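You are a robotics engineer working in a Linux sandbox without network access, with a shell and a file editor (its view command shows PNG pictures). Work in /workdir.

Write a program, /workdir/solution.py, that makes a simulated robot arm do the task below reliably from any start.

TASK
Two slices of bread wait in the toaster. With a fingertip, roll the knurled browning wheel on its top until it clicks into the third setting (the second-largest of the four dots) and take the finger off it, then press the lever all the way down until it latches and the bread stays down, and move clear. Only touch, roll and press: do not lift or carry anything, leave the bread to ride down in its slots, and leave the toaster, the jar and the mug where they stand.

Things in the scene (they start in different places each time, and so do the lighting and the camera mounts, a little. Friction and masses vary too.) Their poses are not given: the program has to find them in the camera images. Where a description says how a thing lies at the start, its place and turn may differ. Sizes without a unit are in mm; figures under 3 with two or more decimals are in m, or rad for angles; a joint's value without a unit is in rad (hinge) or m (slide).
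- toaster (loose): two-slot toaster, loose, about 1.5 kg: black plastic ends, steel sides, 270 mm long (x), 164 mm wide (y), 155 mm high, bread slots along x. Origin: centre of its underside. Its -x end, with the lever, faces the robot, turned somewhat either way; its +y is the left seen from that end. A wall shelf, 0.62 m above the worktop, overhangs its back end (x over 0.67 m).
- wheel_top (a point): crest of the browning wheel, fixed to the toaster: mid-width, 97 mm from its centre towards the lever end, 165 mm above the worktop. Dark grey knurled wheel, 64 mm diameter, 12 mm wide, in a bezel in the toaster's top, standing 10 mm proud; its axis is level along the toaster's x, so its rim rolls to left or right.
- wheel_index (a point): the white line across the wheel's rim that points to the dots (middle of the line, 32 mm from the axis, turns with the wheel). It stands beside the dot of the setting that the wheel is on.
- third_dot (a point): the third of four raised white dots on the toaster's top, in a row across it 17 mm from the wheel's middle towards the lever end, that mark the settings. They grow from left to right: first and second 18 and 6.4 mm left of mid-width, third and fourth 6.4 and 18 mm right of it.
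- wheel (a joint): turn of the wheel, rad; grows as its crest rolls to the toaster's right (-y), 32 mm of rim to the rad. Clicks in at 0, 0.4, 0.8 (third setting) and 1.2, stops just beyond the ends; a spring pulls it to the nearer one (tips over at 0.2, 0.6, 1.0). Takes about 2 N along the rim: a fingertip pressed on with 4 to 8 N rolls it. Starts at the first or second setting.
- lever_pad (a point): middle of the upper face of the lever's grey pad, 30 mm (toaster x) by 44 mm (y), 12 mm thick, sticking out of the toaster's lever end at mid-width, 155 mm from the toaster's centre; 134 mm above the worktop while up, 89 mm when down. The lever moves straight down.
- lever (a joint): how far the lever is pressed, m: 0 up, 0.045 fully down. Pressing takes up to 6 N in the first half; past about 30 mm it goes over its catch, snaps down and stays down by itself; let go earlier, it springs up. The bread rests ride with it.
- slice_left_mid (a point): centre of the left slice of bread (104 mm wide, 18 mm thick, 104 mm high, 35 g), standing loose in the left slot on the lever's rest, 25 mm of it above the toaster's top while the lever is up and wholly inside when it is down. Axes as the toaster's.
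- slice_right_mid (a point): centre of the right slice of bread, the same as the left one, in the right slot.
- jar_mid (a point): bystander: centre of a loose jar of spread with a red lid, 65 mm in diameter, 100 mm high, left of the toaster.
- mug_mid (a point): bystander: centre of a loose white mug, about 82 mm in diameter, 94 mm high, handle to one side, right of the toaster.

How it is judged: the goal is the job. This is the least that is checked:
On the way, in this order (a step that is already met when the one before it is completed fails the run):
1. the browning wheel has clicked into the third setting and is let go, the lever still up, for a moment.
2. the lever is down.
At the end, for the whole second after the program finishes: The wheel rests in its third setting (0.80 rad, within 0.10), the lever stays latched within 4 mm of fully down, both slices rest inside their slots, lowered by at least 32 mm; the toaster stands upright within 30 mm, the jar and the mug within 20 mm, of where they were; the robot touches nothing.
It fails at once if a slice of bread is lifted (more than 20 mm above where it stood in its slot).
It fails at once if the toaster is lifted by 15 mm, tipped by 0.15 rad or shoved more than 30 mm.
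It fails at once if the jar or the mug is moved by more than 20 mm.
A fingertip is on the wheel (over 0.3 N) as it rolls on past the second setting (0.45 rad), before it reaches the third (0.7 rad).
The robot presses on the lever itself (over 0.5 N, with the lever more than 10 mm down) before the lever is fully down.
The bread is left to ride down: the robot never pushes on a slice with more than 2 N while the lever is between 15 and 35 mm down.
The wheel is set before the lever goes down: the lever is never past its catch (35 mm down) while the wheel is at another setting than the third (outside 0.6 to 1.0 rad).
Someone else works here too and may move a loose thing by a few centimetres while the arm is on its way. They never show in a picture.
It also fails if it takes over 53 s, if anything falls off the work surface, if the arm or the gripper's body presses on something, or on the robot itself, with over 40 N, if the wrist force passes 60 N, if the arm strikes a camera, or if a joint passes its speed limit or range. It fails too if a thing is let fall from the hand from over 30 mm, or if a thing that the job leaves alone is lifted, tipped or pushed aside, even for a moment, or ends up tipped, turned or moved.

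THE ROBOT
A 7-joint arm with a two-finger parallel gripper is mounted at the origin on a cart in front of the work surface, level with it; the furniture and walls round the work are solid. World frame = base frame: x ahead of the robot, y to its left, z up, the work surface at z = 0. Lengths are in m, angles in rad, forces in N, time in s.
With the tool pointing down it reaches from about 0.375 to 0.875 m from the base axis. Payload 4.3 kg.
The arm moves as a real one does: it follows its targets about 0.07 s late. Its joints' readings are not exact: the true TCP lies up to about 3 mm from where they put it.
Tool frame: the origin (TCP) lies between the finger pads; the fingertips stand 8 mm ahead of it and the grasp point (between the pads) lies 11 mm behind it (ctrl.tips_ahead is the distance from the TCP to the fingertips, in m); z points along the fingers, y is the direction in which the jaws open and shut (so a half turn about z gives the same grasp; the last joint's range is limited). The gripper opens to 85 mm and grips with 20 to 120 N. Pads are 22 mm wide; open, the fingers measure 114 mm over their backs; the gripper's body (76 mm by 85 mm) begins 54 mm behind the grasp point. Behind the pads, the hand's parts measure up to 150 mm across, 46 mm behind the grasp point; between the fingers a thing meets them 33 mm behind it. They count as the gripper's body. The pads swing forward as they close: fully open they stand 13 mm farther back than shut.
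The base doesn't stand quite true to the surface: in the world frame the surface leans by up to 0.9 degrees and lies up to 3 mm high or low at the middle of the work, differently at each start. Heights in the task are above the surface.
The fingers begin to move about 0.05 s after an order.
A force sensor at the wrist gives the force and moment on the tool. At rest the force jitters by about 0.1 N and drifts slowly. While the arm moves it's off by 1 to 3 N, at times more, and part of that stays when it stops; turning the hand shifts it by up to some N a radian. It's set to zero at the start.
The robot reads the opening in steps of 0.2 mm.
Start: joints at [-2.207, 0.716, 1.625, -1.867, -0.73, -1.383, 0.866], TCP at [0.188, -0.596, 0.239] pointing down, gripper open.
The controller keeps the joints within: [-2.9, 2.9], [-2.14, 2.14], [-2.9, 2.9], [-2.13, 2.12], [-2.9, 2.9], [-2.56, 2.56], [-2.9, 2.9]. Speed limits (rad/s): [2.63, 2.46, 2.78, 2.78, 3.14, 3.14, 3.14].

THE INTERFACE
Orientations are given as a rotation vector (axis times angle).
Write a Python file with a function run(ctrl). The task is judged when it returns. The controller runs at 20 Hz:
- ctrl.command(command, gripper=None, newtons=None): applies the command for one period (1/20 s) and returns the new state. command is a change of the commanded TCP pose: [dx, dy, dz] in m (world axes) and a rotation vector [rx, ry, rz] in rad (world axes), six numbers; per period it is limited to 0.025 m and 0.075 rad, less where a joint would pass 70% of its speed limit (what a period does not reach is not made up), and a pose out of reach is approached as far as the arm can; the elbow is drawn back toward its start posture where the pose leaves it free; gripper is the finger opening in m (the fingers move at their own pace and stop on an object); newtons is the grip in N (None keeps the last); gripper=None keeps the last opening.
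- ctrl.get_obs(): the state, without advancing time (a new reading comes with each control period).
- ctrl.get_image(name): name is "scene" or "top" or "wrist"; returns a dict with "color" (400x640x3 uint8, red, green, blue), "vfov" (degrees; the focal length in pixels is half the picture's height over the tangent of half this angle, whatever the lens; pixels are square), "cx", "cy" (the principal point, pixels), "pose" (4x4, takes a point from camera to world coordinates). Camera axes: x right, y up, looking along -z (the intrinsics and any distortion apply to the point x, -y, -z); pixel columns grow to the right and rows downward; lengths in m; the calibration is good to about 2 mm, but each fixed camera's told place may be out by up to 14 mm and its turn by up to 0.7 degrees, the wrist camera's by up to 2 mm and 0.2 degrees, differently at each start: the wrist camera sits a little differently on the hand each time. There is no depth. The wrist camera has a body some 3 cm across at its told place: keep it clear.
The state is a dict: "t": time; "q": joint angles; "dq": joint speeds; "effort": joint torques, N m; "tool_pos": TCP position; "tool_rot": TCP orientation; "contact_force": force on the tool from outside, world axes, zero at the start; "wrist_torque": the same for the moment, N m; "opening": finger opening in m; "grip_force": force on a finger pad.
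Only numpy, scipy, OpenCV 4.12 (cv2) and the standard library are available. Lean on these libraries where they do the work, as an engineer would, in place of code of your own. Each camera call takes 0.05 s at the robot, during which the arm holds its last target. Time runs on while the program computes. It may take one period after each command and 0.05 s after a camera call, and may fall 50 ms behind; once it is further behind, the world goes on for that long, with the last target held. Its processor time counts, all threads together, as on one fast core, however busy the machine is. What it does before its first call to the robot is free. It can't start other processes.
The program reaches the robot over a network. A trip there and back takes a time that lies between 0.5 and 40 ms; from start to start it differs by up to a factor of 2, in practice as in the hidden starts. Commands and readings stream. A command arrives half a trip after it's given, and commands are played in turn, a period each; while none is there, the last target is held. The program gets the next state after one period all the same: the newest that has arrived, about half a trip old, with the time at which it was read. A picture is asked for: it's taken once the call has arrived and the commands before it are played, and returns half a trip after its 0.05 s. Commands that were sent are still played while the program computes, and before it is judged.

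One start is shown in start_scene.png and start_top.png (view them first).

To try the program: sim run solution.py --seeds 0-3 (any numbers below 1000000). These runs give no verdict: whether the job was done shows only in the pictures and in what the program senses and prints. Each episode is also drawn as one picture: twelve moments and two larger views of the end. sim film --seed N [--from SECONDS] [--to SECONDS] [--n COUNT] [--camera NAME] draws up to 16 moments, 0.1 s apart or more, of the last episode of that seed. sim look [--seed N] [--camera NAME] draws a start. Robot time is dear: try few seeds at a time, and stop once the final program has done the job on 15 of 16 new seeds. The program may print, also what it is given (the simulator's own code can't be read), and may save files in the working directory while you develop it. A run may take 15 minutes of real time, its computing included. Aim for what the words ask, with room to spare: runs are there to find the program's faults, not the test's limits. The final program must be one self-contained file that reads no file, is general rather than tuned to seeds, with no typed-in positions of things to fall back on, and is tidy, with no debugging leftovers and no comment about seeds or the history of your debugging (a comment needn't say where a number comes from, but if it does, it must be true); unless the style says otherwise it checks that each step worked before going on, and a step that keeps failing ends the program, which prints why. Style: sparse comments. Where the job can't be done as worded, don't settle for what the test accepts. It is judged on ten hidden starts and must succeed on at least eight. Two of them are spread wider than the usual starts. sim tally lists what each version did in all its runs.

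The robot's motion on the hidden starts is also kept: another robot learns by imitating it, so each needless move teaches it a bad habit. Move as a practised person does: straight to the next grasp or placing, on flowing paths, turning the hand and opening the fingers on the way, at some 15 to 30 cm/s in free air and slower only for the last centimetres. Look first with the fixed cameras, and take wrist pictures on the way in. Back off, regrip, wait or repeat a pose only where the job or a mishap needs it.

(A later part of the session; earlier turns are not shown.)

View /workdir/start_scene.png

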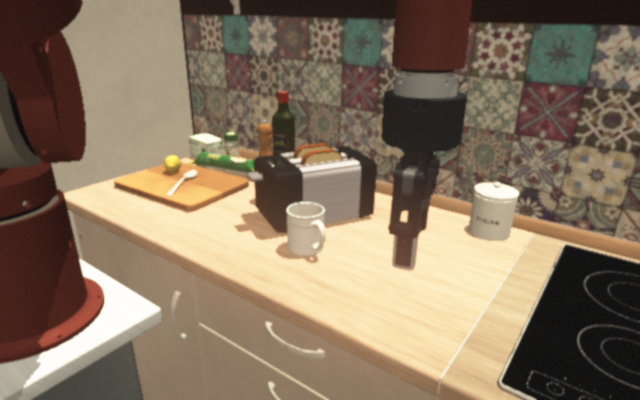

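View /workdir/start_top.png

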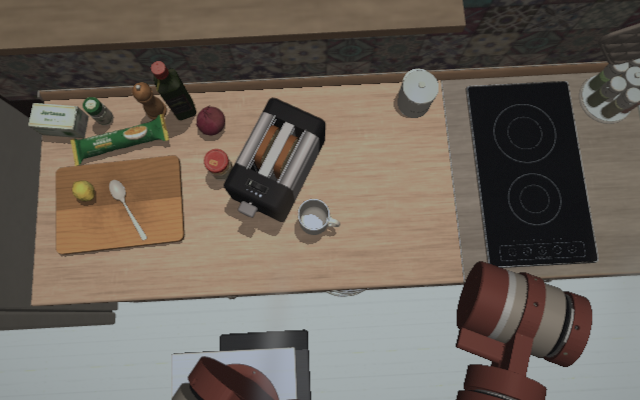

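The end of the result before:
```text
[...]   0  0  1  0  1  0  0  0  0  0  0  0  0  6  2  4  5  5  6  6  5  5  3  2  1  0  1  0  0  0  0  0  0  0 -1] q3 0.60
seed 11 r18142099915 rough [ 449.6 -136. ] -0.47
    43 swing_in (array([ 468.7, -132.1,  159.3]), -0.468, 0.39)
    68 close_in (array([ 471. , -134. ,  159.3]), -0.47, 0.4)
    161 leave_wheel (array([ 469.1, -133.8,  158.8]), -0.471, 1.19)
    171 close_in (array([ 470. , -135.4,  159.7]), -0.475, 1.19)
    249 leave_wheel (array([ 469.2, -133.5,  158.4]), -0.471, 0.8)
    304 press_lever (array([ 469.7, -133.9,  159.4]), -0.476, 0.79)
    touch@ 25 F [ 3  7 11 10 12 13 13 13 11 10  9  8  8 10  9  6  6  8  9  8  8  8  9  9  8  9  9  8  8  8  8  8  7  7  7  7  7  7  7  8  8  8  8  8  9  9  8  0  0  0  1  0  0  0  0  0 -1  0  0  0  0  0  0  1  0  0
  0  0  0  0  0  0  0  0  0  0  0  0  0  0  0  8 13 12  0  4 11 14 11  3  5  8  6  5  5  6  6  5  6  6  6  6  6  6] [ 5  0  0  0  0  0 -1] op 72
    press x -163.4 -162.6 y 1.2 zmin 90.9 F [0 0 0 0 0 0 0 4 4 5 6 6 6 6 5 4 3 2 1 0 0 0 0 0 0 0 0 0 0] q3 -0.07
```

```bash
cd /workdir; cat solution.py; awk 'length>110' solution.py; python3 -m pyflakes solution.py 2>&1 | head
```

```text
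"""Roll a toaster's browning wheel to the third setting, then press its lever down."""
from collections import deque
from dataclasses import dataclass
from itertools import permutations

import cv2
import numpy as np
from scipy.interpolate import CubicHermiteSpline
from scipy.ndimage import gaussian_filter1d, white_tophat
from scipy.spatial.transform import Rotation

cv2.setNumThreads(1)

DT = 0.05
UP = np.array([0.0, 0.0, 1.0])

# The toaster in its own frame.
TOP_Z = 0.155
WHEEL_X, WHEEL_Z, WHEEL_R = -0.097, 0.165, 0.032
DOT_X, DOT_Z = -0.114, 0.156
DOT_Y = np.array([0.018, 0.0064, -0.0064, -0.018])
THIRD, INDEX_AT_CREST = 0.8, 0.6
PAD_Z, LEVER_TRAVEL = 0.134, 0.045
PRESS_X = -0.162  # outer half of the pad, so that the knuckles clear the toaster

HIGH_REACH_X = 0.55  # keeps the wrist in front of the shelf while the hand is high

# A fingertip swings on an arc, and stands lowest when nearly shut.
TIP_THICKNESS, FINGER_LINK, FINGER_PIVOT = 0.0065, 0.057, 0.006
MAX_OPENING = 0.085

ROLL_FORCE = 6.0
TOUCH_STIFFNESS = 25e3
TOUCH_SPEED, SINK_SPEED, SINK_DRIFT = 0.004, 0.007, 0.35
PRESS_SPEED, PRESS_LIMIT = 0.05, 11.0
TRIES = 3


class Failed(Exception):
    pass


def turn(angle):
    return Rotation.from_euler("z", angle).as_matrix()


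@dataclass
class Toaster:
    origin: np.ndarray
    yaw: float

    def direction(self, x, y, z):
        return np.stack(np.broadcast_arrays(x, y, z), -1) @ turn(self.yaw).T

    def point(self, x, y, z):
        return self.origin + self.direction(x, y, z)


# ---------------------------------------------------------------- vision

def sample(image, points, colour=False):
    """The picture's brightness (or colour) at a grid of world points."""
    pose = image["pose"]
    focal = image["color"].shape[0] / 2 / np.tan(np.radians(image["vfov"]) / 2)
    cam = ((points - pose[:3, 3]) @ pose[:3, :3]).astype(np.float32)
    u = np.float32(image["cx"]) - np.float32(focal) * cam[..., 0] / cam[..., 2]
    v = np.float32(image["cy"]) + np.float32(focal) * cam[..., 1] / cam[..., 2]
    source = image["color"] if colour else cv2.cvtColor(image["color"], cv2.COLOR_RGB2GRAY)
    return cv2.remap(source.astype(np.float32), u, v, cv2.INTER_LINEAR,
                     borderMode=cv2.BORDER_REPLICATE)


def toaster_template(yaw, cell, half):
    """Light and dark areas of the toaster's top, on a rim of worktop."""
    grid = np.arange(-half, half + 1) * cell
    a, b = np.meshgrid(grid, grid, indexing="ij")
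    x = np.cos(yaw) * a + np.sin(yaw) * b
    y = np.abs(np.cos(yaw) * b - np.sin(yaw) * a)
    shade = np.ones(x.shape, np.float32)
    shade[(np.abs(x) < 0.135) & (y < 0.082)] = 0
    steel = (x > -0.065) & (x < 0.086) & (y < 0.078)
    shade[steel] = 1
    shade[steel & (y > 0.014) & (y < 0.040)] = 0.25
    shade[(x < -0.142) & (y < 0.022)] = 0.75
    shade = cv2.GaussianBlur(shade, (0, 0), 0.8)
    inside = (np.abs(x) < 0.148) & (y < 0.092)
    return (shade - shade[inside].mean()) * inside


CELL, HALF = 0.004, 44
TEMPLATES = [(yaw, toaster_template(yaw, CELL, HALF)) for yaw in np.radians(np.arange(-72, 73, 3))]


def find_toaster(image):
    """Rough pose from the top camera, or None."""
    xs, ys = np.arange(0.18, 1.0, CELL), np.arange(-0.68, 0.4, CELL)
    plan = sample(image, np.stack(np.broadcast_arrays(xs[:, None], ys, TOP_Z), -1))
    matches = []
    for yaw, template in TEMPLATES:
        _, score, _, (col, row) = cv2.minMaxLoc(cv2.matchTemplate(plan, template, cv2.TM_CCOEFF_NORMED))
        matches.append((score, xs[row + HALF], ys[col + HALF], yaw))
    score, x, y, yaw = max(matches)
    return Toaster(np.array([x, y, 0.0]), yaw) if score > 0.3 else None


def white_spots(image, guess, reach=0.09, cell=0.0006):
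    """Centres (toaster x, y) and areas of small spots much lighter than their ground."""
    grid = np.arange(-reach, reach, cell)
    light = np.log(sample(image, guess.point(DOT_X + grid[:, None], grid, DOT_Z)) + 4)
    relief = cv2.morphologyEx(light, cv2.MORPH_TOPHAT, np.ones((19, 19), np.uint8))
    peak = cv2.dilate(relief, np.ones((7, 7), np.uint8))
    mask = (relief > np.maximum(0.45, 0.5 * peak)).astype(np.uint8)
    _, _, stats, centres = cv2.connectedComponentsWithStats(mask)
    width, height, area = stats[1:, 2] * cell, stats[1:, 3] * cell, stats[1:, 4] * cell ** 2
    keep = (np.maximum(width, height) < 0.014) & (area > 2.5e-6)
    return centres[1:][keep, ::-1] * cell - reach + [DOT_X, 0], area[keep]


def find_dots(image, guess):
    """Exact pose from the row of four dots in a wrist picture, or None."""
    spots, areas = white_spots(image, guess)
    share = (DOT_Y[0] - DOT_Y) / np.ptp(DOT_Y)
    rows = []
    for first, last in permutations(range(len(spots)), 2):
        span = spots[first] - spots[last]
        if abs(np.hypot(*span) / np.ptp(DOT_Y) - 1) > 0.12 or span[1] < 1.5 * abs(span[0]):
            continue
        misses = np.linalg.norm(spots - (spots[first] - np.outer(share, span))[:, None], axis=2)
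        row, miss = misses.argmin(1), misses.min(1).max()
        if miss < 0.0015 and np.all(areas[row[2:]] > 1.3 * areas[row[:2]]):
            rows.append((miss, tuple(row)))
    if not rows:
        return None
    dots = guess.point(*spots[list(min(rows)[1])].T, DOT_Z)
    across, middle = np.polyfit(DOT_Y, dots, 1)
    # The row's apparent length gives its distance from the camera.
    eye = image["pose"][:3, 3]
    middle = eye + (middle - eye) / np.linalg.norm(across)
    yaw = np.arctan2(-across[0], across[1])
    return Toaster(middle - turn(yaw) @ [DOT_X, 0, DOT_Z], yaw)


def read_wheel(image, toaster):
    """The wheel's turn from its index line, or None."""
    turns = np.arange(-0.16, 1.361, 0.01)
    angle = turns[:, None] - INDEX_AT_CREST
    rim = toaster.point(WHEEL_X + np.linspace(-0.004, 0.004, 9), -WHEEL_R * np.sin(angle),
                        WHEEL_Z - WHEEL_R * (1 - np.cos(angle)))
    light = np.median(np.log(sample(image, rim) + 4), axis=1)
    relief = gaussian_filter1d(white_tophat(light, 41, mode="constant", cval=np.median(light)), 4)
    return turns[relief.argmax()] if relief.max() > 0.4 else None


def lever_is_down(image, toaster):
    """Whether the strip of ground that a raised pad would hide is in view; None if they look alike."""
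    def tint(x, sides):
        y = np.add.outer(sides, np.linspace(-0.003, 0.003, 5)).ravel()
        patch = toaster.point(x + np.linspace(-0.002, 0.002, 5)[:, None], y, PAD_Z)
        colour = sample(image, patch, colour=True) + 4
        return np.median(np.log(colour[..., 0] / colour[..., 2]))

    pad, strip = tint(-0.148, [-0.008, 0.008]), tint(-0.165, [-0.01, 0.01])
    ground = tint(-0.165, [-0.031]), tint(-0.165, [0.031])
    if min(abs(side - pad) for side in ground) < 0.2:
        return None
    return bool(abs(strip - np.mean(ground)) < abs(strip - pad))


# ---------------------------------------------------------------- motion

class Arm:
    """Steers the hand, pointing down.

    A pose is (x, y, z, yaw, opening); its point is where the fingertips meet when shut.
    """

    def __init__(self, ctrl):
        self.ctrl = ctrl
        self.obs = ctrl.get_obs()
        self.target = self.pose
        self.velocity = np.zeros(5)
        self.sent = deque([self.target] * 3, maxlen=3)
        self.forces = deque([self.lift], maxlen=5)

    @property
    def axes(self):
        return Rotation.from_rotvec(self.obs["tool_rot"]).as_matrix()

    @property
    def pose(self):
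        axes = self.axes
        tip = self.obs["tool_pos"] + axes[:, 2] * self.ctrl.tips_ahead
        return np.r_[tip, np.arctan2(axes[1, 0], axes[0, 0]), self.obs["opening"]]

    @property
    def lift(self):
        return self.obs["contact_force"][2]

    def step(self, target, free=True):
        move = target - self.target
        self.velocity = move / DT
        lean = np.zeros(3)
        if free:
            # Make up what the controller dropped; the arm is due to be two periods behind.
            error = self.sent[0] - self.pose
            slack = 0.0005 + 0.35 * np.abs(self.sent[-1] - self.sent[0])
            move = move + 0.13 * (error - np.clip(error, -slack, slack))
            lean = 0.1 * np.cross(self.axes[:, 2], -UP)
        self.target = target
        self.sent.append(target)
        self.obs = self.ctrl.command(np.r_[move[:3], lean + move[3] * UP],
                                     gripper=float(np.clip(target[4], 0, MAX_OPENING)))
        self.forces.append(self.lift)

    def nudge(self, move, opening, free=False):
        self.step(np.r_[self.target[:3] + move, self.target[3], opening], free)

    def glide(self, *legs, max_lift=np.inf):
        """Flow through legs of (point, yaw, opening, velocity there, duration), unless pushed back."""
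        ticks, poses, speeds = [0], [self.target], [self.velocity * [1, 1, 1, 1, 0]]
        for point, yaw, opening, velocity, duration in legs:
            ticks.append(ticks[-1] + round(duration / DT))
            poses.append(np.r_[point, yaw, opening])
            speeds.append(np.r_[velocity, 0, 0])
        path = CubicHermiteSpline(np.array(ticks) * DT, poses, speeds)
        for tick in range(1, ticks[-1] + 1):
            self.step(path(tick * DT))
            if self.lift > max_lift:
                return

    def time_to(self, point, speed, least):
        return max(least, np.linalg.norm(point - self.target[:3]) / speed)


def sag(radius, offset):
    return radius - np.sqrt(radius ** 2 - np.minimum(np.abs(offset), 0.9 * radius) ** 2)


class Stroke:
    """One fingertip's stroke from the wheel's present setting to the third.

    The arm's joints stick too much to hold a light force on something this stiff. So the hand
    sinks steadily, and the finger, which rises as it swings out, rolls the rim and holds the force.
    """

    def __init__(self, toaster, wheel):
        rim = WHEEL_R * (THIRD - wheel)
        self.length = abs(rim)
        self.along = toaster.direction(0.0, -np.copysign(1, rim), 0.0)
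        self.sink = SINK_DRIFT * self.along - UP
        self.crest = toaster.point(WHEEL_X, 0.0, WHEEL_Z)
        self.opening = 0.06 - 0.7 * self.length
        self.start = self.crest - (0.33 * self.length + self.opening / 2) * self.along
        self.start -= self.gap(self.start, self.opening) * UP

    def edge(self, point, opening):
        """How far past the crest the finger's inner face is."""
        return (point - self.crest) @ self.along + opening / 2

    def gap(self, point, opening):
        """Height of the fingertip above the rim."""
        rise = sag(FINGER_LINK, opening / 2 - FINGER_PIVOT) - sag(FINGER_LINK, FINGER_PIVOT)
        edge = self.edge(point, opening)
        fall = sag(WHEEL_R, np.clip(0, edge, edge + TIP_THICKNESS))
        return point[2] - self.crest[2] + rise + fall

    def opening_for(self, point, gap, least):
        openings = np.linspace(least, least + 0.005, 26)
        return np.interp(gap, np.maximum.accumulate(self.gap(point, openings)), openings)


# ---------------------------------------------------------------- the job

def look(arm, guess):
    image = arm.ctrl.get_image("wrist")
    toaster = find_dots(image, guess)
    return (toaster, read_wheel(image, toaster)) if toaster else (None, None)


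def survey(arm, guess):
    """Find the dots and the index again from farther back."""
    for back, side, height in ((0.145, 0.0, 0.27), (0.17, -0.05, 0.31), (0.14, 0.05, 0.31)):
        point = guess.point(-back, side, height)
        arm.glide((point, guess.yaw, arm.target[4], np.zeros(3), arm.time_to(point, 0.12, 0.6)))
        toaster, wheel = look(arm, guess)
        if wheel is not None:
            return toaster, wheel
    raise Failed("the wrist camera cannot find the wheel and its dots")


def locate(arm, guess):
    toaster, wheel = look(arm, guess)
    return (toaster, wheel) if wheel is not None else survey(arm, toaster or guess)


def swing_in(arm, rough):
    """Swing round the base to just short of the wheel."""
    above = rough.point(WHEEL_X - 0.015, 0.04, 0.26)
    above[0] = min(above[0], HIGH_REACH_X)
    side = np.sign(np.cross(arm.target[:3], above)[2])
    heading = side * np.cross(UP, above) / np.hypot(*above[:2])
    near = above - 0.055 * heading
    arm.glide((near, rough.yaw, 0.045, 0.12 * heading - 0.03 * UP, arm.time_to(near, 0.21, 1.2)))


def close_in(arm, toaster, wheel):
    """Come down towards the wheel as far as the dots stay in view."""
    stroke = Stroke(toaster, wheel)
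    point = stroke.start - 0.03 * stroke.sink + toaster.direction(-0.014, 0.0, 0.015)
    velocity = toaster.direction(0.025, 0.0, -0.065)
    arm.glide((point, toaster.yaw, stroke.opening, velocity, arm.time_to(point, 0.12, 0.5)))


def roll_wheel(arm, toaster, wheel):
    """Returns the height of the worktop as felt at the wheel, or None if the finger met nothing."""
    stroke = Stroke(toaster, wheel)
    opening = stroke.opening
    lined_up = stroke.start - 0.016 * stroke.sink
    arm.glide((lined_up, toaster.yaw, opening, 0.045 * stroke.sink, arm.time_to(lined_up, 0.065, 0.45)))
    arm.glide((stroke.start - 0.0025 * stroke.sink, toaster.yaw, opening, TOUCH_SPEED * stroke.sink, 0.6),
              max_lift=np.median(arm.forces) + 4)
    zero = np.median(arm.forces)
    speed = TOUCH_SPEED
    before = arm.pose[:3]
    while arm.lift - zero < 1.5:
        before = arm.pose[:3]
        if stroke.gap(before, opening) < -0.005:
            return None
        arm.nudge(speed * DT * stroke.sink, opening)

    def unloaded_gap():
        return stroke.gap(arm.pose[:3], arm.pose[4]) + (arm.lift - zero) / TOUCH_STIFFNESS

    touch = unloaded_gap()
    worktop = toaster.origin[2] + touch
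    goal = stroke.edge(arm.pose[:3], opening) + stroke.length - 0.001
    while opening < MAX_OPENING - 0.002 and stroke.edge(arm.pose[:3], opening) < goal:
        if arm.lift - zero > 35:
            break
        point, sink = arm.pose[:3], speed * DT * stroke.sink
        touch += 0.6 * (unloaded_gap() - touch)
        ahead = point + 1.2 * (point - before) + 1.1 * sink
        opening = stroke.opening_for(ahead, touch - ROLL_FORCE / TOUCH_STIFFNESS, opening)
        arm.nudge(sink, opening)
        before, speed = point, min(SINK_SPEED, speed + 0.002 * DT)
    arm.nudge(0.0005 * UP, opening + 0.002)
    return worktop


def leave_wheel(arm, toaster):
    """Lift off and arc over to the lever's side, shutting the fingers."""
    lifted = arm.target[:3] + toaster.direction(-0.003, 0.0, 0.018)
    over = toaster.point(PRESS_X + 0.012, 0.0, WHEEL_Z + 0.012)
    arm.glide((lifted, toaster.yaw, arm.target[4], toaster.direction(-0.025, 0.0, 0.07), 0.35),
              (over, toaster.yaw, 0.0, toaster.direction(-0.05, 0.0, -0.04), 0.7))


def set_wheel(arm, toaster, wheel):
    """Returns the toaster as last seen, with its height as felt."""
    for _ in range(TRIES):
        close_in(arm, toaster, wheel)
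        toaster, wheel = locate(arm, toaster)
        worktop = roll_wheel(arm, toaster, wheel)
        leave_wheel(arm, toaster)
        toaster, wheel = locate(arm, toaster)
        if abs(wheel - THIRD) < 0.08:
            if worktop is not None and abs(worktop - toaster.origin[2]) < 0.005:
                toaster.origin[2] = worktop
            return toaster
        print(f"The wheel is at {wheel:.2f} rad after the stroke.")
    raise Failed("the wheel will not click into the third setting")


def press_lever(arm, toaster):
    """Follow the lever to just short of its hard stop and rise clear; returns whether it snapped down."""
    pad = toaster.point(PRESS_X, 0.0, PAD_Z)
    lined_up = pad + 0.022 * UP
    arm.glide((lined_up, toaster.yaw, 0.0, -0.07 * UP, arm.time_to(lined_up, 0.07, 0.4)),
              (pad + 0.004 * UP, toaster.yaw, 0.0, -PRESS_SPEED * UP, 0.3),
              max_lift=np.median(arm.forces) + PRESS_LIMIT)
    zero = np.median(arm.forces)
    peak, snapped = 0.0, False
    for _ in range(round(3 / DT)):
        to_go = arm.pose[2] - (pad[2] - LEVER_TRAVEL)
        push = arm.lift - zero
        peak = max(peak, push)
        snapped |= to_go < 0.012 and push < peak - 3
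        if to_go < 0.004 or push > PRESS_LIMIT:
            break
        arm.nudge(-min(PRESS_SPEED, 3 * to_go) * DT * UP, 0.0, free=True)
    arm.glide((toaster.point(PRESS_X, 0.0, 0.22), toaster.yaw, 0.0, np.zeros(3), 1.0))
    return snapped


def latch_lever(arm, toaster):
    for _ in range(TRIES):
        snapped = press_lever(arm, toaster)
        image = arm.ctrl.get_image("wrist")
        toaster = find_dots(image, toaster) or toaster
        seen_down = lever_is_down(image, toaster)
        if seen_down or (seen_down is None and snapped):
            wheel = read_wheel(image, toaster)
            if wheel is not None and abs(wheel - THIRD) > 0.1:
                raise Failed(f"the lever is down, but the wheel has moved to {wheel:.2f} rad")
            return
        print("The lever is still up after the press.")
    raise Failed("the lever will not stay down")


def first_look(ctrl):
    for _ in range(TRIES):
        rough = find_toaster(ctrl.get_image("top"))
        if rough:
            return rough
    raise Failed("the top camera cannot find the toaster")


def run(ctrl):
    arm = Arm(ctrl)
    try:
        rough = first_look(ctrl)
        swing_in(arm, rough)
        toaster = set_wheel(arm, *locate(arm, rough))
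        latch_lever(arm, toaster)
    except Failed as reason:
        print(f"Stopped: {reason}.")
    else:
        print("The wheel is on the third setting and the lever is latched.")
```

```bash
cd /workdir; sed -i 's/while arm.lift - zero < 1.5:/while arm.lift - zero < TOUCH_FORCE:/; s/^ROLL_FORCE = 6.0/TOUCH_FORCE, ROLL_FORCE, ROLL_LIMIT = 2.0, 6.0, 35.0/; s/if arm.lift - zero > 35:/if arm.lift - zero > ROLL_LIMIT:/; s/PRESS_SPEED, PRESS_LIMIT = 0.05, 11.0/PRESS_SPEED, PRESS_LIMIT = 0.05, 13.0/' solution.py
python3 - <<'E'
from solution import *
import pickle,glob
for f in sorted(glob.glob('d/r*.pkl')):
    im=pickle.load(open(f,'rb'))[1][0][2]
    xs, ys = np.arange(0.18, 1.0, CELL), np.arange(-0.68, 0.4, CELL)
    plan = sample(im, np.stack(np.broadcast_arrays(xs[:, None], ys, TOP_Z), -1))
    S=np.max([cv2.matchTemplate(plan,t,cv2.TM_CCOEFF_NORMED) for _,t in TEMPLATES],0)
    _,s,_,l=cv2.minMaxLoc(S);cv2.circle(S,l,10,0,-1);print('%.2f/%.2f'%(s,S.max()),end=' ')
E
echo; sim run solution.py --seeds 100-107
```

```text
0.53/0.37 0.54/0.36 0.54/0.36 0.54/0.36 0.53/0.37 0.57/0.33 0.45/0.37 0.52/0.37 0.51/0.41 0.50/0.33 0.51/0.39 0.58/0.35 0.55/0.35 0.56/0.34 0.56/0.38 0.55/0.36 0.53/0.33 0.58/0.35 
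seed 100: ran (11.8 s)
  peaks (forces smoothed over 0.04 s; joint_speed as a share of its limit): {'wrist_N': 11.5, 'joint_speed': 0.55}
  printed:
    The wheel is on the third setting and the lever is latched.
seed 101: ran (12.48 s)
  peaks (forces smoothed over 0.04 s; joint_speed as a share of its limit): {'wrist_N': 8.64, 'joint_speed': 0.56}
  printed:
    The wheel is on the third setting and the lever is latched.
seed 102: ran (11.41 s)
  peaks (forces smoothed over 0.04 s; joint_speed as a share of its limit): {'wrist_N': 12.31, 'joint_speed': 0.7}
  printed:
    The wheel is on the third setting and the lever is latched.
seed 103: ran (12.34 s)
  peaks (forces smoothed over 0.04 s; joint_speed as a share of its limit): {'wrist_N': 8.77, 'joint_speed': 0.74}
  printed:
    The wheel is on the third setting and the lever is latched.
seed 104: ran (12.04 s)
  peaks (forces smoothed over 0.04 s; joint_speed as a share of its limit): {'wrist_N': 10.76, 'joint_speed': 0.73}
  printed:
    The wheel is on the third setting and the lever is latched.
seed 105: ran (11.53 s)
  peaks (forces smoothed over 0.04 s; joint_speed as a share of its limit): {'wrist_N': 13.1, 'joint_speed': 0.72}
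  printed:
    The wheel is on the third setting and the lever is latched.
seed 106: ran (13.29 s)
  peaks (forces smoothed over 0.04 s; joint_speed as a share of its limit): {'wrist_N': 11.24, 'joint_speed': 0.37}
  printed:
    The wheel is on the third setting and the lever is latched.
seed 107: ran (12.02 s)
  peaks (forces smoothed over 0.04 s; joint_speed as a share of its limit): {'wrist_N': 14.22, 'joint_speed': 0.82}
  printed:
    The wheel is on the third setting and the lever is latched.
seed 100 drawn, picture: /workdir/pics/film_32_100.png
seed 101 drawn, picture: /workdir/pics/film_32_101.png
seed 102 drawn, picture: /workdir/pics/film_32_102.png
seed 103 drawn, picture: /workdir/pics/film_32_103.png
seed 104 drawn, picture: /workdir/pics/film_32_104.png
seed 105 drawn, picture: /workdir/pics/film_32_105.png
seed 106 drawn, picture: /workdir/pics/film_32_106.png
seed 107 drawn, picture: /workdir/pics/film_32_107.png
8 run
```

```bash
cd /workdir; python3 - <<'E'
s=open('solution.py').read()
a=s.index('def toaster_template');b=s.index('def white_spots')
s=s[:a]+'''def toaster_template(cell):
    """Light and dark areas of the toaster's top, on a rim of worktop."""
    x, y = np.meshgrid(np.arange(-37, 38) * cell, np.abs(np.arange(-22, 23)) * cell, indexing="ij")
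    shade = np.ones(x.shape, np.float32)
    shade[(np.abs(x) < 0.135) & (y < 0.082)] = 0
    steel = (x > -0.065) & (x < 0.086) & (y < 0.078)
    shade[steel] = 1
    shade[steel & (y > 0.014) & (y < 0.040)] = 0.35
    shade[(x < -0.142) & (y < 0.022)] = 0.75
    return cv2.GaussianBlur(shade, (0, 0), 0.8)


def find_toaster(image, cell=0.004):
    """Rough pose from the top camera, or None."""
    template = toaster_template(cell)
    half = np.array(template.shape) // 2
    grid = np.arange(-0.48, 0.48, cell)
    matches = []
    for yaw in np.radians(np.arange(-72, 73, 3)):
        frame = Toaster(WORKTOP_MIDDLE, yaw)
        plan = sample(image, frame.point(grid[:, None], grid, TOP_Z))
        _, score, _, (col, row) = cv2.minMaxLoc(cv2.matchTemplate(plan, template, cv2.TM_CCOEFF_NORMED))
        matches.append((score, Toaster(frame.point(*grid[half + [row, col]], 0.0), yaw)))
    score, toaster = max(matches, key=lambda match: match[0])
    return toaster if score > 0.5 else None


'''+s[b:]
s=s.replace('HIGH_REACH_X = 0.55','WORKTOP_MIDDLE = np.array([0.55, -0.15, 0.0])  # centre of the area searched for the toaster\nHIGH_REACH_X = 0.55')
open('s2.py','w').write(s)
E
cat > t3.py <<'E'
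from s2 import *
import solution as old, pickle,glob,time
ims=[pickle.load(open(f,'rb'))[1][0][2] for f in sorted(glob.glob('d/r*.pkl'))]
ims+=[dict(ims[0],color=cv2.imread(f)[...,::-1].copy()) for f in ['start_top.png']+sorted(glob.glob('pics/look_*.png'))]
tp=toaster_template(.004);grid=np.arange(-.48,.48,.004)
for im in ims:
    t=time.process_time();T=find_toaster(im);t=time.process_time()-t;O=old.find_toaster(im);b=f=0
    for yaw in np.radians(np.arange(-72,73,3)):
        fr=Toaster(WORKTOP_MIDDLE,yaw);P=fr.point(grid[:,None],grid,TOP_Z);S=cv2.matchTemplate(sample(im,P),tp,cv2.TM_CCOEFF_NORMED)
        d=np.linalg.norm(P[37:-37,22:-22,:2]-T.origin[:2],axis=2);b=max(b,S.max());f=max(f,S[d>.04].max())
    print('%.2f/%.2f'%(b,f),((T.origin-O.origin)*1e3).round(),round(T.yaw-O.yaw,2),'%.3f'%t)
E
python3 t3.py
```

```text
0.80/0.55 [-1.  2.  0.] 0.0 0.081
0.79/0.53 [ 3. -0.  0.] 0.0 0.124
0.79/0.53 [ 3. -0.  0.] 0.0 0.111
0.79/0.53 [ 3. -0.  0.] 0.0 0.124
0.80/0.55 [-1.  2.  0.] 0.0 0.113
0.78/0.47 [ 3. -1.  0.] 0.05 0.121
0.71/0.53 [-3.  2.  0.] -0.05 0.109
0.75/0.53 [ 1. -1.  0.] 0.0 0.120
0.72/0.56 [ 0. -2.  0.] 0.0 0.109
0.79/0.50 [1. 0. 0.] -0.05 0.120
0.76/0.55 [-1. -1.  0.] -0.05 0.108
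0.77/0.53 [-1.  1.  0.] 0.0 0.120
0.80/0.53 [1. 1. 0.] 0.0 0.107
0.79/0.53 [-0. -0.  0.] 0.0 0.120
0.78/0.57 [2. 2. 0.] -0.05 0.107
0.78/0.54 [2. 1. 0.] 0.0 0.117
0.74/0.57 [-4. -1.  0.] 0.0 0.109
0.77/0.53 [-1.  1.  0.] 0.0 0.117
0.77/0.58 [-2.  0.  0.] 0.0 0.109
0.73/0.53 [ 0. -4.  0.] 0.0 0.118
0.77/0.53 [-2. -2.  0.] -0.05 0.105
0.77/0.51 [0. 1. 0.] 0.0 0.118
0.78/0.53 [-2.  0.  0.] 0.0 0.109
0.76/0.47 [-3. -0.  0.] 0.0 0.117
0.73/0.54 [3. 1. 0.] 0.0 0.109
```

```bash
cd /workdir; cp s2.py solution.py; cat > ends.py <<'E'
import sys,re,cv2,numpy as np
T=[]
for s,f in re.findall(r'seed (\d+) drawn, picture: (\S+)',open(sys.argv[1]).read()):
    a=cv2.imread(f);t=np.hstack([a[0:225,0:300],a[450:675,900:1200],cv2.resize(a[675:,:600],(300,225),interpolation=cv2.INTER_AREA)]);cv2.putText(t,s,(4,215),0,.7,(0,255,255),2);T.append(t)
cv2.imwrite('d/m.png',np.vstack([np.hstack(T[i:i+2]) for i in range(0,len(T),2)]))
E
sim run solution.py --seeds 200-207 > o1.txt; grep -v 'drawn\|printed' o1.txt; python3 ends.py o1.txt
```

View /workdir/d/m.png

```text
seed 200: ran (12.63 s, 0.07 s of it while the program computed)
  peaks (forces smoothed over 0.04 s; joint_speed as a share of its limit): {'wrist_N': 14.26, 'joint_speed': 0.41}
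    The wheel is on the third setting and the lever is latched.
seed 201: ran (11.17 s, 0.06 s of it while the program computed)
  peaks (forces smoothed over 0.04 s; joint_speed as a share of its limit): {'wrist_N': 15.68, 'joint_speed': 0.73}
    The wheel is on the third setting and the lever is latched.
seed 202: ran (12.66 s, 0.05 s of it while the program computed)
  peaks (forces smoothed over 0.04 s; joint_speed as a share of its limit): {'wrist_N': 14.85, 'joint_speed': 0.48}
    The wheel is on the third setting and the lever is latched.
seed 203: ran (10.95 s, 0.05 s of it while the program computed)
  peaks (forces smoothed over 0.04 s; joint_speed as a share of its limit): {'wrist_N': 11.28, 'joint_speed': 0.51}
    The wheel is on the third setting and the lever is latched.
seed 204: ran (13.04 s, 0.07 s of it while the program computed)
  peaks (forces smoothed over 0.04 s; joint_speed as a share of its limit): {'wrist_N': 16.71, 'joint_speed': 0.4}
    The wheel is on the third setting and the lever is latched.
seed 205: ran (13.45 s, 0.05 s of it while the program computed)
  peaks (forces smoothed over 0.04 s; joint_speed as a share of its limit): {'wrist_N': 11.44, 'joint_speed': 0.4}
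    The wheel is on the third setting and the lever is latched.
seed 206: ran (11.27 s)
  peaks (forces smoothed over 0.04 s; joint_speed as a share of its limit): {'wrist_N': 12.78, 'joint_speed': 0.58}
    The wheel is on the third setting and the lever is latched.
seed 207: ran (12.62 s, 0.05 s of it while the program computed)
  peaks (forces smoothed over 0.04 s; joint_speed as a share of its limit): {'wrist_N': 13.3, 'joint_speed': 0.42}
    The wheel is on the third setting and the lever is latched.
8 run
```

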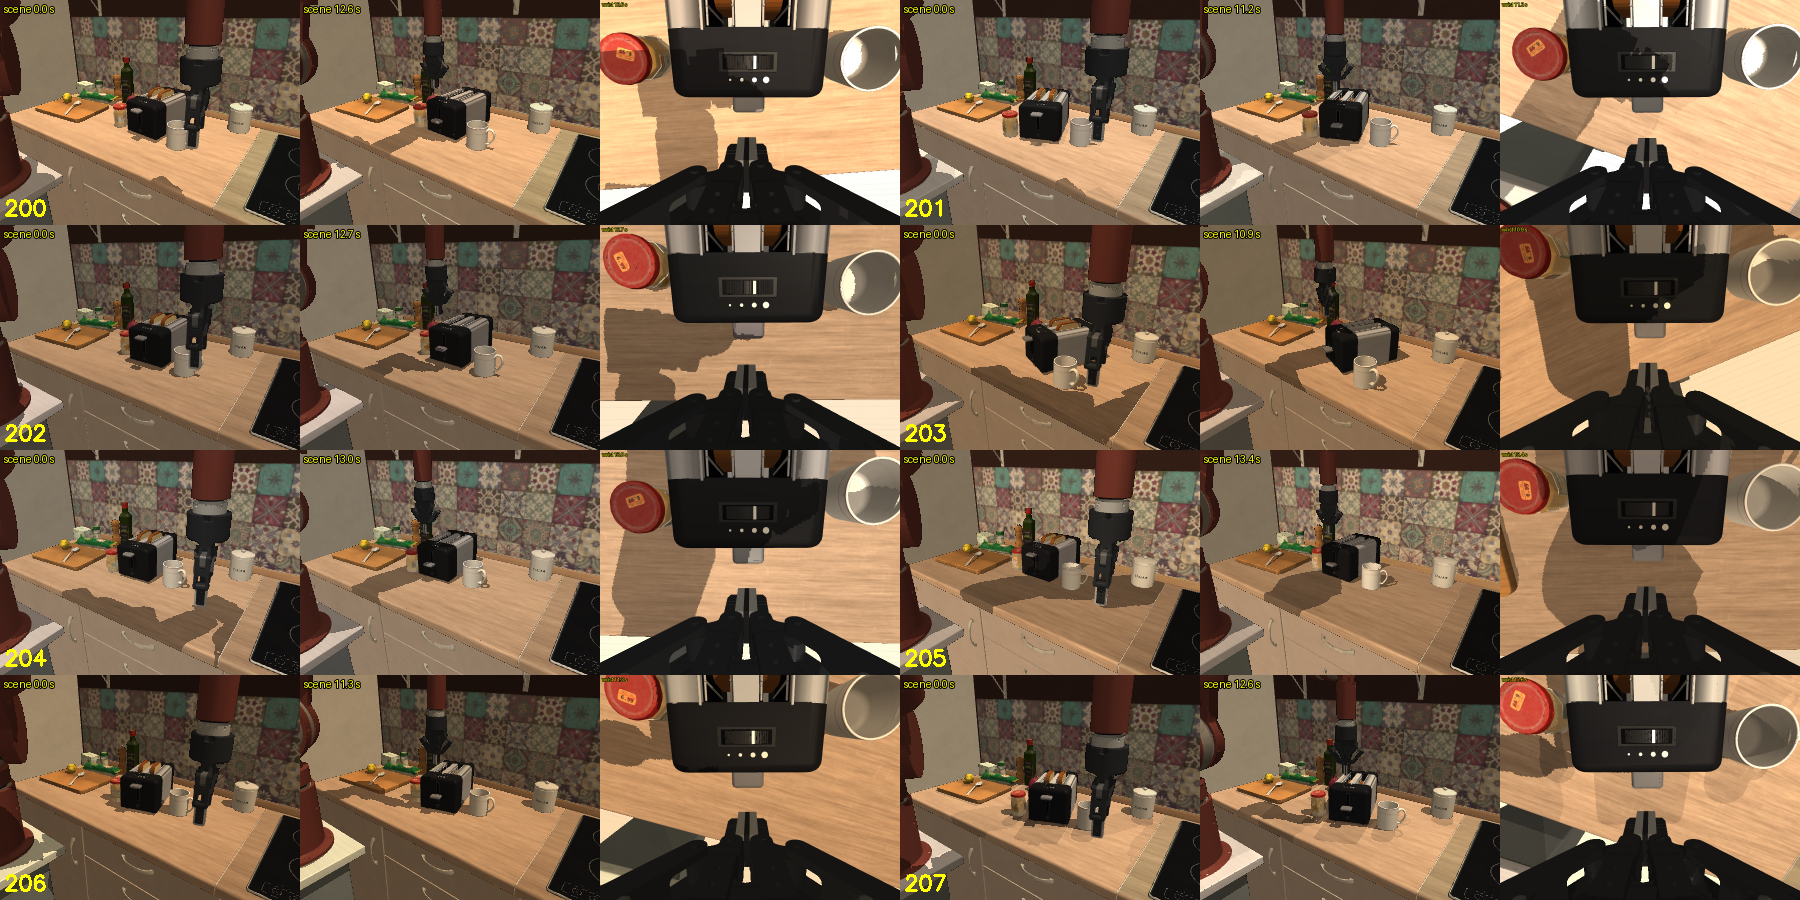

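```bash
cd /workdir; sim run solution.py --seeds 208-215 > o2.txt; grep -v 'drawn\|printed' o2.txt; python3 ends.py o2.txt; sim tally
```

View /workdir/d/m.png

```text
seed 208: ran (13.03 s, 0.06 s of it while the program computed)
  peaks (forces smoothed over 0.04 s; joint_speed as a share of its limit): {'wrist_N': 13.11, 'joint_speed': 0.83}
    The wheel is on the third setting and the lever is latched.
seed 209: ran (13.35 s, 0.05 s of it while the program computed)
  peaks (forces smoothed over 0.04 s; joint_speed as a share of its limit): {'wrist_N': 14.52, 'joint_speed': 0.43}
    The wheel is on the third setting and the lever is latched.
seed 210: ran (11.58 s, 0.06 s of it while the program computed)
  peaks (forces smoothed over 0.04 s; joint_speed as a share of its limit): {'wrist_N': 12.75, 'joint_speed': 0.81}
    The wheel is on the third setting and the lever is latched.
seed 211: ran (12.07 s, 0.06 s of it while the program computed)
  peaks (forces smoothed over 0.04 s; joint_speed as a share of its limit): {'wrist_N': 14.44, 'joint_speed': 0.2}
    The wheel is on the third setting and the lever is latched.
seed 212: ran (11.87 s, 0.05 s of it while the program computed)
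  peaks (forces smoothed over 0.04 s; joint_speed as a share of its limit): {'wrist_N': 13.39, 'joint_speed': 0.6}
    The wheel is on the third setting and the lever is latched.
seed 213: ran (13.17 s, 0.05 s of it while the program computed)
  peaks (forces smoothed over 0.04 s; joint_speed as a share of its limit): {'wrist_N': 12.71, 'joint_speed': 0.6}
    The wheel is on the third setting and the lever is latched.
seed 214: ran (10.62 s)
  peaks (forces smoothed over 0.04 s; joint_speed as a share of its limit): {'wrist_N': 16.14, 'joint_speed': 0.35}
    The wheel is on the third setting and the lever is latched.
seed 215: ran (11.37 s, 0.05 s of it while the program computed)
  peaks (forces smoothed over 0.04 s; joint_speed as a share of its limit): {'wrist_N': 15.08, 'joint_speed': 0.36}
    The wheel is on the third setting and the lever is latched.
8 run
version 1, probe.py: 2 runs, on seeds 0-1; peak wrist force 0 N, highest fall 0 mm, largest shift of a thing to be left alone 0 mm
version 2, probe2.py: 4 runs, on seeds 0-1,6-7; peak wrist force 4 N, highest fall 0 mm, largest shift of a thing to be left alone 0 mm
version 3, dev.py: 2 runs, on seeds 0-1; peak wrist force 42 N, highest fall 0 mm, largest shift of a thing to be left alone 0 mm
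version 4, dev.py: 1 runs, on seeds 0; peak wrist force 20 N, highest fall 0 mm, largest shift of a thing to be left alone 0 mm
version 5, dev.py: 1 runs, on seeds 0; peak wrist force 17 N, highest fall 2 mm, largest shift of a thing to be left alone 0 mm
version 6, dev.py: 4 runs, on seeds 1,6-8; peak wrist force 16 N, highest fall 2 mm, largest shift of a thing to be left alone 0 mm
version 7, dev.py: 8 runs, on seeds 10-17; peak wrist force 18 N, highest fall 2 mm, largest shift of a thing to be left alone 1 mm
version 8, dev.py: 1 runs, on seeds 20; peak wrist force 16 N, highest fall 1 mm, largest shift of a thing to be left alone 0 mm
version 9, dev.py: 1 runs, on seeds 11; peak wrist force 14 N, highest fall 1 mm, largest shift of a thing to be left alone 0 mm
version 10, solution.py: 8 runs, on seeds 100-107; peak wrist force 14 N, highest fall 2 mm, largest shift of a thing to be left alone 0 mm
version 11, solution.py as it stands: 16 runs, on seeds 200-215; peak wrist force 17 N, highest fall 2 mm, largest shift of a thing to be left alone 1 mm
```

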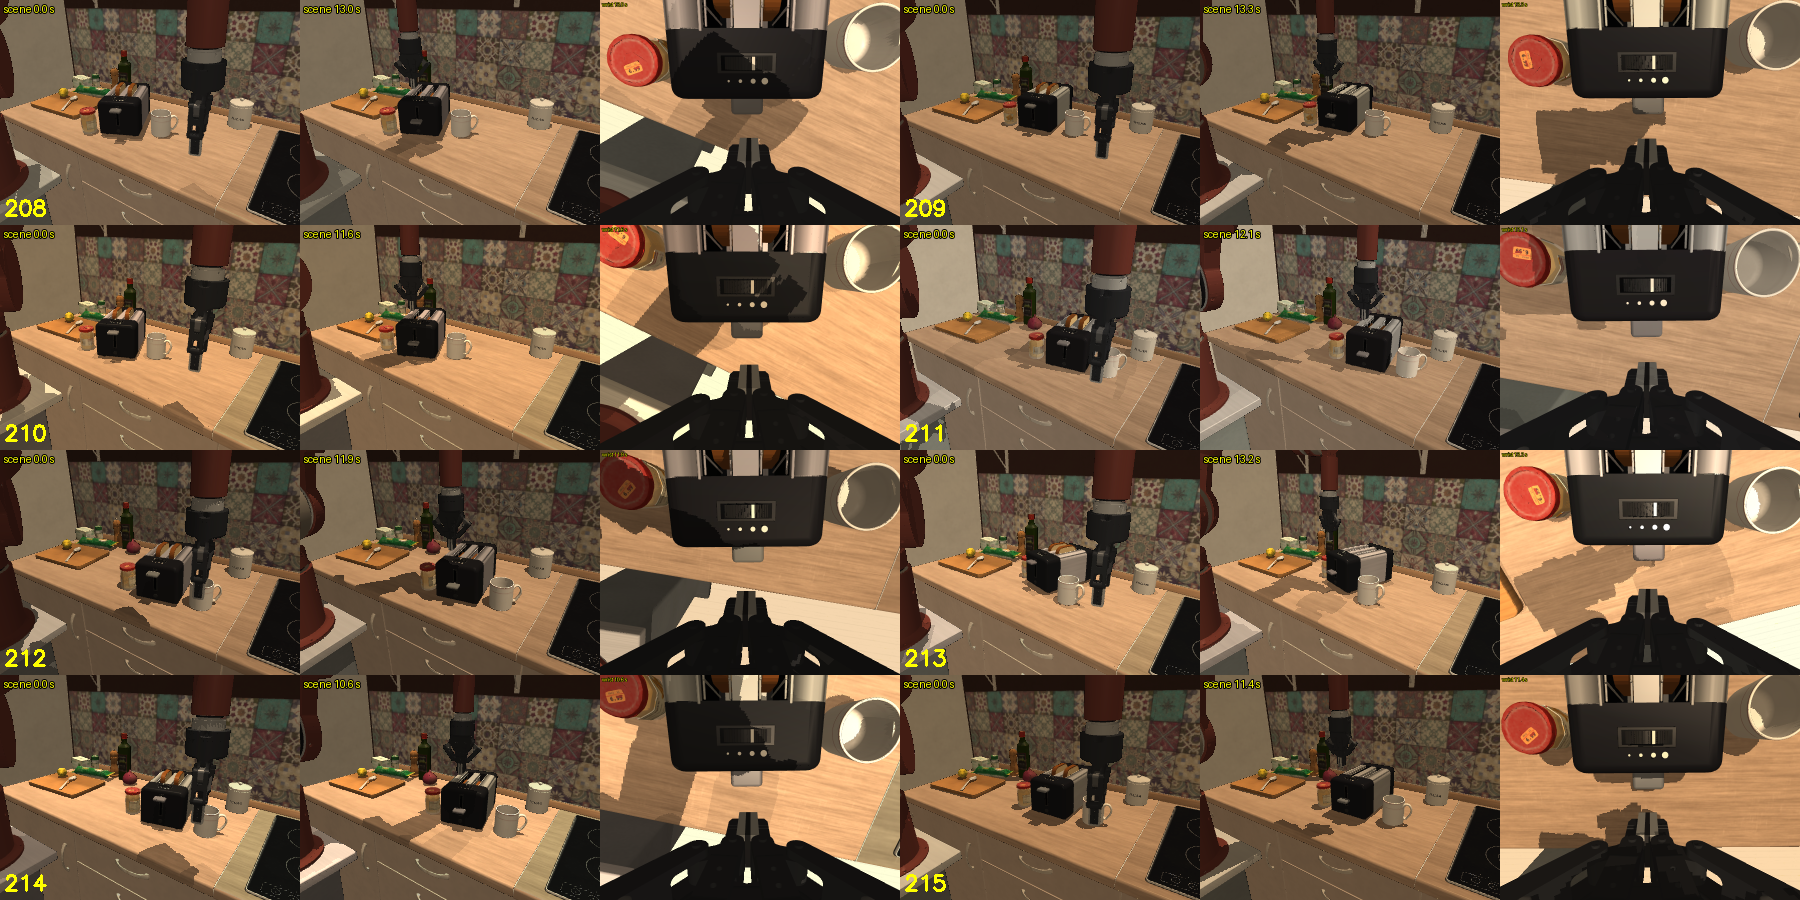

